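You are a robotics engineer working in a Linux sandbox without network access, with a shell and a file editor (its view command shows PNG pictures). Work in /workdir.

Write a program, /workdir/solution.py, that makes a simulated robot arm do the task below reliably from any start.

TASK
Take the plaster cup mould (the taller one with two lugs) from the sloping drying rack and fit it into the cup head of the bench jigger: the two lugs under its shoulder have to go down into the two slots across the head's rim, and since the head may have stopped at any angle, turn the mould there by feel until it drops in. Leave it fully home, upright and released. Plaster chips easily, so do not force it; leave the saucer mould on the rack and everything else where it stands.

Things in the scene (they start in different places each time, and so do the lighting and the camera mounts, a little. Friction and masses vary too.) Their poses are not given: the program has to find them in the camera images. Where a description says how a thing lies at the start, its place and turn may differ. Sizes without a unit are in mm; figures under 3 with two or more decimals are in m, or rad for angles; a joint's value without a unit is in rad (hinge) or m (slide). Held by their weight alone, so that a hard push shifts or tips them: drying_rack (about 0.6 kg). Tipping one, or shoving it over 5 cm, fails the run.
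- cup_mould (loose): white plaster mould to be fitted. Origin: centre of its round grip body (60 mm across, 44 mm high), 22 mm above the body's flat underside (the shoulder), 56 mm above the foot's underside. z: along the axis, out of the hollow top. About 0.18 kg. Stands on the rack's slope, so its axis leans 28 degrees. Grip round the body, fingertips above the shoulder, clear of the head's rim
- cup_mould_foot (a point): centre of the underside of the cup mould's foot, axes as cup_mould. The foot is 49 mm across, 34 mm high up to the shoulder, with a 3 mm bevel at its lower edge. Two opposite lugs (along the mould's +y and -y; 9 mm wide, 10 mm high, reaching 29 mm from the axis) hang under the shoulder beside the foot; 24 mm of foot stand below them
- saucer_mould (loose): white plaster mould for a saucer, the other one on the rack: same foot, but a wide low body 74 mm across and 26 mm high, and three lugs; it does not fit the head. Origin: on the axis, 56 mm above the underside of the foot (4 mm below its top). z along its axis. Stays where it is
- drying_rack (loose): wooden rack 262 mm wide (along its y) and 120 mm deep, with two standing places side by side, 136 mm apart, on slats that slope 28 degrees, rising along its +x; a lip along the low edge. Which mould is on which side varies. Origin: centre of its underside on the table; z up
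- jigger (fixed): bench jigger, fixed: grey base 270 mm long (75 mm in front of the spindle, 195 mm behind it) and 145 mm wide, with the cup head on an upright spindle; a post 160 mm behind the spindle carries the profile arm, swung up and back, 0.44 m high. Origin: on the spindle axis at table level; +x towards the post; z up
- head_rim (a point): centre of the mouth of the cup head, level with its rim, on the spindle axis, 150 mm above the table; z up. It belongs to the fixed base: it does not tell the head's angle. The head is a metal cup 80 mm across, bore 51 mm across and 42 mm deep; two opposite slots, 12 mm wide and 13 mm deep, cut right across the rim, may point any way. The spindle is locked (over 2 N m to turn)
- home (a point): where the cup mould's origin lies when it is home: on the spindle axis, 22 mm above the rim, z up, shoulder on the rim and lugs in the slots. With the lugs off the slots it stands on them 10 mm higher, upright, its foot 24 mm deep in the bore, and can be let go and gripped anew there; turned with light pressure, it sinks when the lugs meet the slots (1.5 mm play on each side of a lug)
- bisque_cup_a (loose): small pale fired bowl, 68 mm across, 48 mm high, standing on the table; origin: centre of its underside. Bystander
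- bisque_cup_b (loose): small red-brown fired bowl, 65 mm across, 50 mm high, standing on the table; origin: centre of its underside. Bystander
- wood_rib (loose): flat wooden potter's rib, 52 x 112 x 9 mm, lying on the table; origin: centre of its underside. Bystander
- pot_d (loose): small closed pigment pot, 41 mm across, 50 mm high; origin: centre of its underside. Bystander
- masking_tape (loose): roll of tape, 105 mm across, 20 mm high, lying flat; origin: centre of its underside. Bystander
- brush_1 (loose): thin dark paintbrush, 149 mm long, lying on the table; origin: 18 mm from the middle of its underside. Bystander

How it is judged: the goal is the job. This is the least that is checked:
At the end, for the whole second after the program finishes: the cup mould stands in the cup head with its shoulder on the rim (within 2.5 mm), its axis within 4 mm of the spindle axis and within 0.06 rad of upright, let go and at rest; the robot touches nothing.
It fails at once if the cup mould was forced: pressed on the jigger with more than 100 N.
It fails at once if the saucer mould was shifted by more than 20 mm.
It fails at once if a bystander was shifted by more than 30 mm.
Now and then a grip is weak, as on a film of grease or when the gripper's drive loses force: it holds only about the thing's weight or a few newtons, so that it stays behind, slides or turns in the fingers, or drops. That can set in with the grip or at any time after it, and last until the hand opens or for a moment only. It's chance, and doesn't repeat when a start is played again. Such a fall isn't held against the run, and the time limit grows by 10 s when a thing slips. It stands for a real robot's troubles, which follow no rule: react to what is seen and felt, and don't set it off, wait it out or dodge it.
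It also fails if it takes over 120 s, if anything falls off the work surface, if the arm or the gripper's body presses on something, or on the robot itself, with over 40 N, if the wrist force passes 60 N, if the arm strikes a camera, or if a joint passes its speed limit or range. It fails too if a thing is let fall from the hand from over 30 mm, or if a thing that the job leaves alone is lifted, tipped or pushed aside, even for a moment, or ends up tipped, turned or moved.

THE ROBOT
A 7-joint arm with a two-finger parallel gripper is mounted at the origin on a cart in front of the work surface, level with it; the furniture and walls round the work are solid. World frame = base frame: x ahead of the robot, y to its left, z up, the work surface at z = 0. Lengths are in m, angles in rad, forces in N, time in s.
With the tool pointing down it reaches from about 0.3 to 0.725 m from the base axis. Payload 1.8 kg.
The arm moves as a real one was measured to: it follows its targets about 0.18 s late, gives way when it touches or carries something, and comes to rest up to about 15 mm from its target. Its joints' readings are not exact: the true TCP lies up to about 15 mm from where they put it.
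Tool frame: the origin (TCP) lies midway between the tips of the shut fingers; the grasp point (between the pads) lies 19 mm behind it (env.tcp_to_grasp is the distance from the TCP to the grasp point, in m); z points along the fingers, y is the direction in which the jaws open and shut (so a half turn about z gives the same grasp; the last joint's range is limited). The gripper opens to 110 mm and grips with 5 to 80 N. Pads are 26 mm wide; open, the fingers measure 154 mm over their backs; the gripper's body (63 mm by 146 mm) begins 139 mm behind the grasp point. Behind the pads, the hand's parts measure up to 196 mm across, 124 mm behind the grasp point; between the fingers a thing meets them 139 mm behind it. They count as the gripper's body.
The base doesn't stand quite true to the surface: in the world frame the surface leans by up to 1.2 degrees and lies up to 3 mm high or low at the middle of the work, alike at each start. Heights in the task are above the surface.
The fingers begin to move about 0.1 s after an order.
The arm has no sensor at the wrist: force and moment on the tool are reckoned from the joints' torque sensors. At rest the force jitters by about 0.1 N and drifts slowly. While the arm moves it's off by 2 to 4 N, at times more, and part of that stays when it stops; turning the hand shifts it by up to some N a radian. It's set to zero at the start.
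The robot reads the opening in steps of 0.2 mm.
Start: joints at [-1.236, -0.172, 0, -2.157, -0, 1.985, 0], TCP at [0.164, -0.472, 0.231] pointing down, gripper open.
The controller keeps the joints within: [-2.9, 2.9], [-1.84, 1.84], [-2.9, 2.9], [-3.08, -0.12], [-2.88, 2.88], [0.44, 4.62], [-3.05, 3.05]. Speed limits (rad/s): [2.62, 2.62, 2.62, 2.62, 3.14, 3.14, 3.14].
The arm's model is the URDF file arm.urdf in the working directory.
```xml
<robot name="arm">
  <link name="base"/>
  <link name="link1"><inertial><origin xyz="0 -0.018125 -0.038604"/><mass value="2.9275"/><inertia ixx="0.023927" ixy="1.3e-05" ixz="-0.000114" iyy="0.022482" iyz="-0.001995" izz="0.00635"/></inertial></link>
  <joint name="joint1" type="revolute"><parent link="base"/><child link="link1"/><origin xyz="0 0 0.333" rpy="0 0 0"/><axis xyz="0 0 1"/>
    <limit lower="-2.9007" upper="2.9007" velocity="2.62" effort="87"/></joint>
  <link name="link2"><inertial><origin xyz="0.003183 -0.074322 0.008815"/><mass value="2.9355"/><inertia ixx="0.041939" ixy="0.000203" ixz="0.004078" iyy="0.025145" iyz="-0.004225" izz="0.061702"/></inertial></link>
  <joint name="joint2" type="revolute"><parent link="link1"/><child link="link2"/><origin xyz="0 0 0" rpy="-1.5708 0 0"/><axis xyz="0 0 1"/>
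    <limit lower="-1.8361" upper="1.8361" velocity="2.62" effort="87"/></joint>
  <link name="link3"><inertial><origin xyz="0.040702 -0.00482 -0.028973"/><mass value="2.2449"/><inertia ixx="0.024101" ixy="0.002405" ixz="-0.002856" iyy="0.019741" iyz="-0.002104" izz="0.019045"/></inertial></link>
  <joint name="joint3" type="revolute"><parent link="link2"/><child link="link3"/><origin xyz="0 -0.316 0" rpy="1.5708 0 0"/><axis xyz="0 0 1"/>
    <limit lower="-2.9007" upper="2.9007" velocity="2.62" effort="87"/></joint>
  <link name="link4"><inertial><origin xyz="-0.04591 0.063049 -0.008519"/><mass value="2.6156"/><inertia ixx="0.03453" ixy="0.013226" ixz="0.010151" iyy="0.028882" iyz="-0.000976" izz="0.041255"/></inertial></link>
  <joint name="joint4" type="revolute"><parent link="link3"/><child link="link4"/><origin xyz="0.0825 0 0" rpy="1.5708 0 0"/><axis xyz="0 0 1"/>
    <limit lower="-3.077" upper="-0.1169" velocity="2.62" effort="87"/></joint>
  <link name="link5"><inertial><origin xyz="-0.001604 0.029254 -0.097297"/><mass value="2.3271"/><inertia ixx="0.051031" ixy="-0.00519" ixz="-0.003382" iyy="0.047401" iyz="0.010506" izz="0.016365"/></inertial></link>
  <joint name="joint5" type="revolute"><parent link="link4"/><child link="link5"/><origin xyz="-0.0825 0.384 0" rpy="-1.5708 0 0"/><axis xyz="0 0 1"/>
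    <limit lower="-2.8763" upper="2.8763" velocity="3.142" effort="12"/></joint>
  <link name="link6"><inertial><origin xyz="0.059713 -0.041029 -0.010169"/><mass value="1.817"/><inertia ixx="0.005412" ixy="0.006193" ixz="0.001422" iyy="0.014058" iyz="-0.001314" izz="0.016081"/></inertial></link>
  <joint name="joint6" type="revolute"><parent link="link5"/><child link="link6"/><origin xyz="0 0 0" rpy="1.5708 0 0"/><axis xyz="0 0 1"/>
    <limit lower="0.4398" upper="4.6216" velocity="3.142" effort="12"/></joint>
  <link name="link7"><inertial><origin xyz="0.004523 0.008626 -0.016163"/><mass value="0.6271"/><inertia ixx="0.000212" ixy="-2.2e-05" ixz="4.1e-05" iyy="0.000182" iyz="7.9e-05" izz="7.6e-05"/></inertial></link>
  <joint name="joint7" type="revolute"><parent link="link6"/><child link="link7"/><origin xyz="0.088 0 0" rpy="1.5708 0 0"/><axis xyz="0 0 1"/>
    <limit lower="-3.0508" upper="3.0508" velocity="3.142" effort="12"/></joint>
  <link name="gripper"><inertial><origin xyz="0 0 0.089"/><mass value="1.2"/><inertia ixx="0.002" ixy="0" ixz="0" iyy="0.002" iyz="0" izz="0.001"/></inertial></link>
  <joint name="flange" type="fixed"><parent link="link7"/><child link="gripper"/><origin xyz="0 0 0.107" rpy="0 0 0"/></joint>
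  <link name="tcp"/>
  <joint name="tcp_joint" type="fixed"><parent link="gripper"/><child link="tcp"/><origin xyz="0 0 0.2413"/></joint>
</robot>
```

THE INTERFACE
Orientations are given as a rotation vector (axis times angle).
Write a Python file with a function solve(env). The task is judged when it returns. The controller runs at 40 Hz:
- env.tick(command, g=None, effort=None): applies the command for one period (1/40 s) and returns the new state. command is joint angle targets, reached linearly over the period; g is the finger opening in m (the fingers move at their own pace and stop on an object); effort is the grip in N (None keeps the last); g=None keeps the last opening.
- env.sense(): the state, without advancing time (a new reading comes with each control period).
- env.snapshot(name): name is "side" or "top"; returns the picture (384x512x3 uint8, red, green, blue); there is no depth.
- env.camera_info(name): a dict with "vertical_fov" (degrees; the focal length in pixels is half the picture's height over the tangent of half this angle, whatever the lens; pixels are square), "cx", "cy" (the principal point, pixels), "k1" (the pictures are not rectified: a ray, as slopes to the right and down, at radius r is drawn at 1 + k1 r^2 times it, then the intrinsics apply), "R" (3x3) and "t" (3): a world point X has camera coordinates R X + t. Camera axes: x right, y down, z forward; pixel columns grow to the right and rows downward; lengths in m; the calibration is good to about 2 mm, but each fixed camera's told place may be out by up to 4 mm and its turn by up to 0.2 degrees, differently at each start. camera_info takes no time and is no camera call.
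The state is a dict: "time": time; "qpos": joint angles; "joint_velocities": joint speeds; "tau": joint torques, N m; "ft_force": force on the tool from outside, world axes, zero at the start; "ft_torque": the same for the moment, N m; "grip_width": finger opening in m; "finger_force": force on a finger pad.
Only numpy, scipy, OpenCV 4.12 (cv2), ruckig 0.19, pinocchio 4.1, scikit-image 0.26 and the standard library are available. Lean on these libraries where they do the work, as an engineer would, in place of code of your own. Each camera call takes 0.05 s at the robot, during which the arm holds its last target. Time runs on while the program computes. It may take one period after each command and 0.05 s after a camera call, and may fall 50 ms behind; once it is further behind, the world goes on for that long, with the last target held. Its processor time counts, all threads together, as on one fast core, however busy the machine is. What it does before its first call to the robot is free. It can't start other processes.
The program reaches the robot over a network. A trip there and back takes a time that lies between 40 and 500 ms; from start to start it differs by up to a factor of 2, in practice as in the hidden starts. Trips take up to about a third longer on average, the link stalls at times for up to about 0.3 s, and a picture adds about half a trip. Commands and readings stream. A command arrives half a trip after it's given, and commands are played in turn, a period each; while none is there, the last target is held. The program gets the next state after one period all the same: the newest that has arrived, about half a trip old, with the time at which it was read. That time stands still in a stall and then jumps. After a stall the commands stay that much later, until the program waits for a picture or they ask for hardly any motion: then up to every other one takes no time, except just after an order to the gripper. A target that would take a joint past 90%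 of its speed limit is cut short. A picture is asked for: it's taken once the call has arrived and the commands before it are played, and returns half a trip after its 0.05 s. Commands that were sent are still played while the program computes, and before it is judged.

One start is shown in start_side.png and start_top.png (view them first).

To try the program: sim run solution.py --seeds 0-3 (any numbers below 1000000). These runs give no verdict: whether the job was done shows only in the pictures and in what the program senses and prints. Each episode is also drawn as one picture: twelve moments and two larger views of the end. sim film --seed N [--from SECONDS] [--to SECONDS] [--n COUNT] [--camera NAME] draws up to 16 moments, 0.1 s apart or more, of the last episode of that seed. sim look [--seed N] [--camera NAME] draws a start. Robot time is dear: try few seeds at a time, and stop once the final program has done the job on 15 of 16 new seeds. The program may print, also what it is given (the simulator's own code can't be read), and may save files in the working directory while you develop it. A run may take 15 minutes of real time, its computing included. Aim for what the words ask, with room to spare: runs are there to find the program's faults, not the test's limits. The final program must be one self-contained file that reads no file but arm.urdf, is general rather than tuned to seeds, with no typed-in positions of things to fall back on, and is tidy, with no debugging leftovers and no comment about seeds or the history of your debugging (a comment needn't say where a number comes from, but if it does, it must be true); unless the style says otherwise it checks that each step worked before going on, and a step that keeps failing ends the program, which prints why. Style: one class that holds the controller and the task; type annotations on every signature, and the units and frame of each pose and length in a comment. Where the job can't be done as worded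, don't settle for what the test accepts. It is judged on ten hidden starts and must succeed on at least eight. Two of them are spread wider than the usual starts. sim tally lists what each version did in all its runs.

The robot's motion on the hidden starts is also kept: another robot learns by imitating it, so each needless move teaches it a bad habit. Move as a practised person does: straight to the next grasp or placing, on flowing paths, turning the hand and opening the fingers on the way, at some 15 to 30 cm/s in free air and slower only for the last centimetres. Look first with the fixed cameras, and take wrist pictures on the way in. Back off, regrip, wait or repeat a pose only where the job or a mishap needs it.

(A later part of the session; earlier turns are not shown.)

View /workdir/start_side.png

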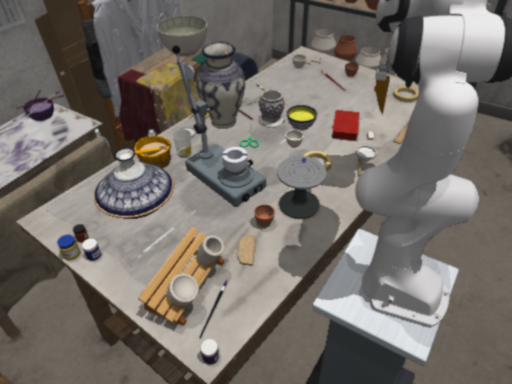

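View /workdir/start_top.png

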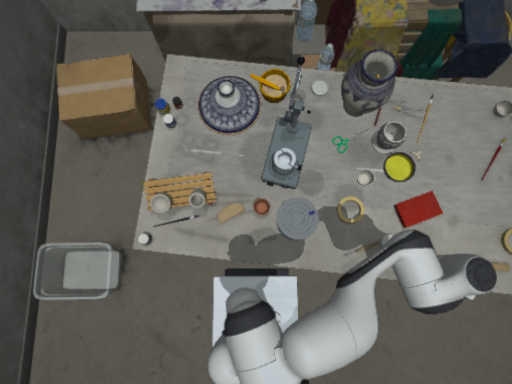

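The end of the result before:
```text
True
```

```bash
cd /workdir; python - <<'E'
import sys;sys.path.insert(0,'dev')
from ed import *
between('''        for pitch in np.radians(np.arange(0, 29, 4)):''','    def carry(','''        if not any(self.come_down(self.grasp_pose(pitch)) for pitch in np.radians(np.arange(0, 29, 4))):
            raise RuntimeError("the cup mould is out of reach")
        return self.carry if self.grip() else self.recover

''')
rep('''    def wait(self''','''    def come_down(self, goal: pin.SE3) -> bool:
        """Travels to a hand pose (world frame, m), arriving from above; False, with no move, if it is out of range."""
        if (joints := self.posture(goal)) is None:
            return False
        above = self.shifted(goal, 0.045 * UP)
        descent = self.glide(joints, [above])[::-1]
        path = np.vstack([self.swing(descent[0], self.route(above.translation)), descent[1:]])
        return self.follow(path, {0.03: NEAR, 0.15: FAST})

    def wait(self''')
rep('''        self.move(self.grasp_pose(0.0), NEAR)
        if not self.grip():''','''        goal = self.grasp_pose(0.0)
        if np.linalg.norm(self.pose_error(goal, self.reference)[:2]) < 0.03:
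            self.move(goal, NEAR)
        elif not self.come_down(goal):
            raise RuntimeError("the jigger's head is out of reach")
        if not self.grip():''')
save()
w=open('dev/wrap.py').read()
a=w.index("class Dev");b=w.index("def run(")
w=w[:a]+'''class Dev(S.MouldFitter):
    marks=[];buf=[]
    def mark(s,tag):
        s.marks.append(dict(tag=tag,i=len(s.env.log),st=s.state,est=copy.deepcopy(s.estimate),gj=s.grasp_joints.copy(),turn=s.mould_axes.copy()))
        x=''
        if 'slip' in s.estimate and s.gripping() and tag not in('carry','insert'):
            x='sole %s'%np.round(1e3*((s.hand()*s.held()).act(S.SOLE*S.Z)-s.estimate['head']),1)
            if tag=='aim':x='held %s pitch %.2f'%(np.round(1e3*s.held().translation,1),np.arctan2(-s.held().rotation[0,2],-s.held().rotation[2,2]))
        s.line_=getattr(s,'line_','')
        if tag not in('survey','pick','carry','insert') or s.tries[tag]>1:print('%.1f'%s.state['time'],tag,x,*(s.buf if tag=='aim' else []))
        if tag in('aim','pick'):s.buf=[]
    def sighted(s,n,c,p,shift,sp):s.buf.append('%s/%s%s'%(n[0],c[0],np.round(shift,1)));super().sighted(n,c,p,shift,sp)
    def sight_held(s,p):super().sight_held(p);s.reconcile();s.mark('aim')
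    def height_in_head(s,p):
        so=s.search;r=[]
        def se(*a):r.append(so(*a));return r[-1]
        s.search=se;h=super().height_in_head(p);del s.search;print('   height',h and round(h*1e3,1),'q %.2f'%r[0][1]);return h
def _w(n):
    def f(s):s.mark(n);return getattr(S.MouldFitter,n)(s)
    f.__name__=n;setattr(Dev,n,f)
for n in 'survey pick carry insert back_off regrip turn release recover stand_clear'.split():_w(n)
'''+w[b:].replace("try:f.run()","try:f.run();print('HOME')")
open('dev/wrap.py','w').write(w)
E
cat > dev/stress.py <<'E'
import sys;sys.path[:0]=['/workdir/dev']
from ana import *
import off
rng=np.random.default_rng(0);d=load(0)[0]
class E2(off.Env):
    tcp_to_grasp=.0189
    def tick(s,q,g,e):s.st=dict(s.st,time=0,qpos=s.f.reference.copy(),finger_force=30*(g==0),grip_width=.058 if g==0 else g,joint_velocities=np.zeros(7),ft_torque=np.zeros(3));s.Q.append((s.f.reference.copy(),q));return s.st
bad=0;worst=[]
for k in range(150):
    e=E2(d);e.Q=[];f=e.f=S.MouldFitter(e);f.sight_fingers=f.sight_cap=f.sight_held=lambda *a:0;f.reconcile=lambda:0
    c=np.array([rng.uniform(.36,.63),rng.uniform(-.03,.38),0]);yaw=np.radians(rng.uniform(-30,70));h=np.array([rng.uniform(.48,.66),rng.uniform(-.3,-.07),0])
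    if np.linalg.norm(c-h)<.15:continue
    f.expect_mould(pin.SE3(f.upright(yaw)@pin.exp3(-S.SLOPE*S.Y),f.above_table(c,.1006)),[1]*3);f.expect('head',f.above_table(h,.15),[1]*3);f.slots=rng.uniform(0,np.pi);st=f.pick;seq=[]
    try:
        while st.__name__!='release':f.tries[st.__name__]+=1;seq.append(st.__name__);st=st()
        f.let_go();f.move(f.shifted(f.hand(f.reference),.09*S.UP),.2);n=len(e.Q);f.take_stock=lambda *a:0;f.stand_clear()
    except RuntimeError as x:print(k,(c*1e3).round(),round(np.degrees(yaw)),(h*1e3).round(),seq,x);bad+=1;continue
    Q=np.array([q for q,c in e.Q]);C=np.array([c for q,c in e.Q]);H=[f.hand(q) for q in Q[::2]]
    pts=np.array([[x,y,z] for x in(-.013,.013) for y,z in((.05,0),(-.05,0),(.09,-.09),(-.09,-.09),(.098,-.143),(-.098,-.143))]+[[0,0,0]]);P=np.array([pts@T.rotation.T+T.translation for T in H])
    w=np.linalg.norm(P[...,:2]-[.36,-.154],axis=-1)<.1;i=[np.linalg.norm(T.translation[:2]-h[:2]) for T in H];g=int(np.argmin([np.linalg.norm(T.translation-c-[0,0,.09]) for T in H]));hd=np.linalg.norm(P[:g,:,:2]-h[:2],axis=-1)<.055
    worst.append((abs(np.diff(C,axis=0)).max()*40,Q[:,3].min(),C[:,3].min(),P[w][:,2].min() if w.any() else 1,P[:g][hd][:,2].min() if hd.any() else 1,abs(Q[:,6]).max(),'regrip' in seq))
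W=np.array(worst);np.set_printoptions(precision=3);print(bad,len(W),'max',W.max(0),'min',W.min(0),W.mean(0));print(np.sort(W[:,0])[-6:],np.sort(W[:,3])[:6],np.sort(W[:,4])[:6])
E
python dev/stress.py
cat > /tmp/t.py <<'E'
import sys;sys.path[:0]=['/workdir/dev']
from ana import *
import off
def q(f,im):
    so=f.search;r=[]
    def se(*a):r.append(so(*a));return r[-1]
    f.search=se;h=f.height_in_head(im);del f.search;return (r[0][0]*1e3).round(1)[1],round(r[0][1],2)
out=[]
for k in range(20):
    e=off.Env(load(k)[0]);f=S.MouldFitter(e);f.survey();out.append(q(f,f.look('side')))
    if k==3:
        e.d=dict(e.d,side=rd('v0_3')['pics'][-1]['side']);print('shadow home',q(f,f.look('side')))
print('empty',np.array(out).T.tolist())
for n in ['v1_5','v1_7']+[f'd1_{k}' for k in range(13,21)]:
    d=rd(n);f=S.MouldFitter(Env(d));f.survey();f.env.k=6 if n[0]=='v' else 4;print(n,q(f,f.look('side')))
E
python /tmp/t.py
```

```text
110 [363.  90.   0.] 10 [ 655. -284.    0.] ['pick', 'carry'] the jigger's head is out of reach
1 146 max [ 3.314 -2.269 -2.302  0.241  1.     2.903  1.   ] min [ 1.665 -2.977 -2.998  0.168  0.213  2.341  0.   ] [ 2.12  -2.633 -2.655  0.22   0.874  2.759  0.027]
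[2.282 2.283 2.284 2.311 2.52  3.314] [0.168 0.17  0.17  0.17  0.17  0.17 ] [0.213 0.218 0.218 0.22  0.221 0.226]
shadow home (np.float64(-0.1), 1.01)
empty [[31.4, -5.7, -5.0, -5.7, -5.0, -4.6, -5.7, 37.0, -4.6, -3.9, 37.8, -5.7, -5.7, -4.2, -5.0, -5.7, -5.7, -4.6, -5.7, -5.7], [1.0, 0.73, 0.88, 0.68, 0.77, 0.64, 0.8, 0.61, 0.79, 0.76, 0.76, 0.74, 0.7, 0.64, 0.79, 1.51, 0.83, 0.69, 0.71, 0.78]]
v1_5 (np.float64(10.4), 1.52)
v1_7 (np.float64(37.0), 0.96)
d1_13 (np.float64(28.8), 0.7)
d1_14 (np.float64(-5.0), 0.79)
d1_15 (np.float64(-5.7), 1.49)
d1_16 (np.float64(-3.5), 0.89)
d1_17 (np.float64(-0.1), 0.87)
d1_18 (np.float64(2.5), 0.62)
d1_19 (np.float64(-5.7), 0.78)
d1_20 (np.float64(37.8), 1.14)
```

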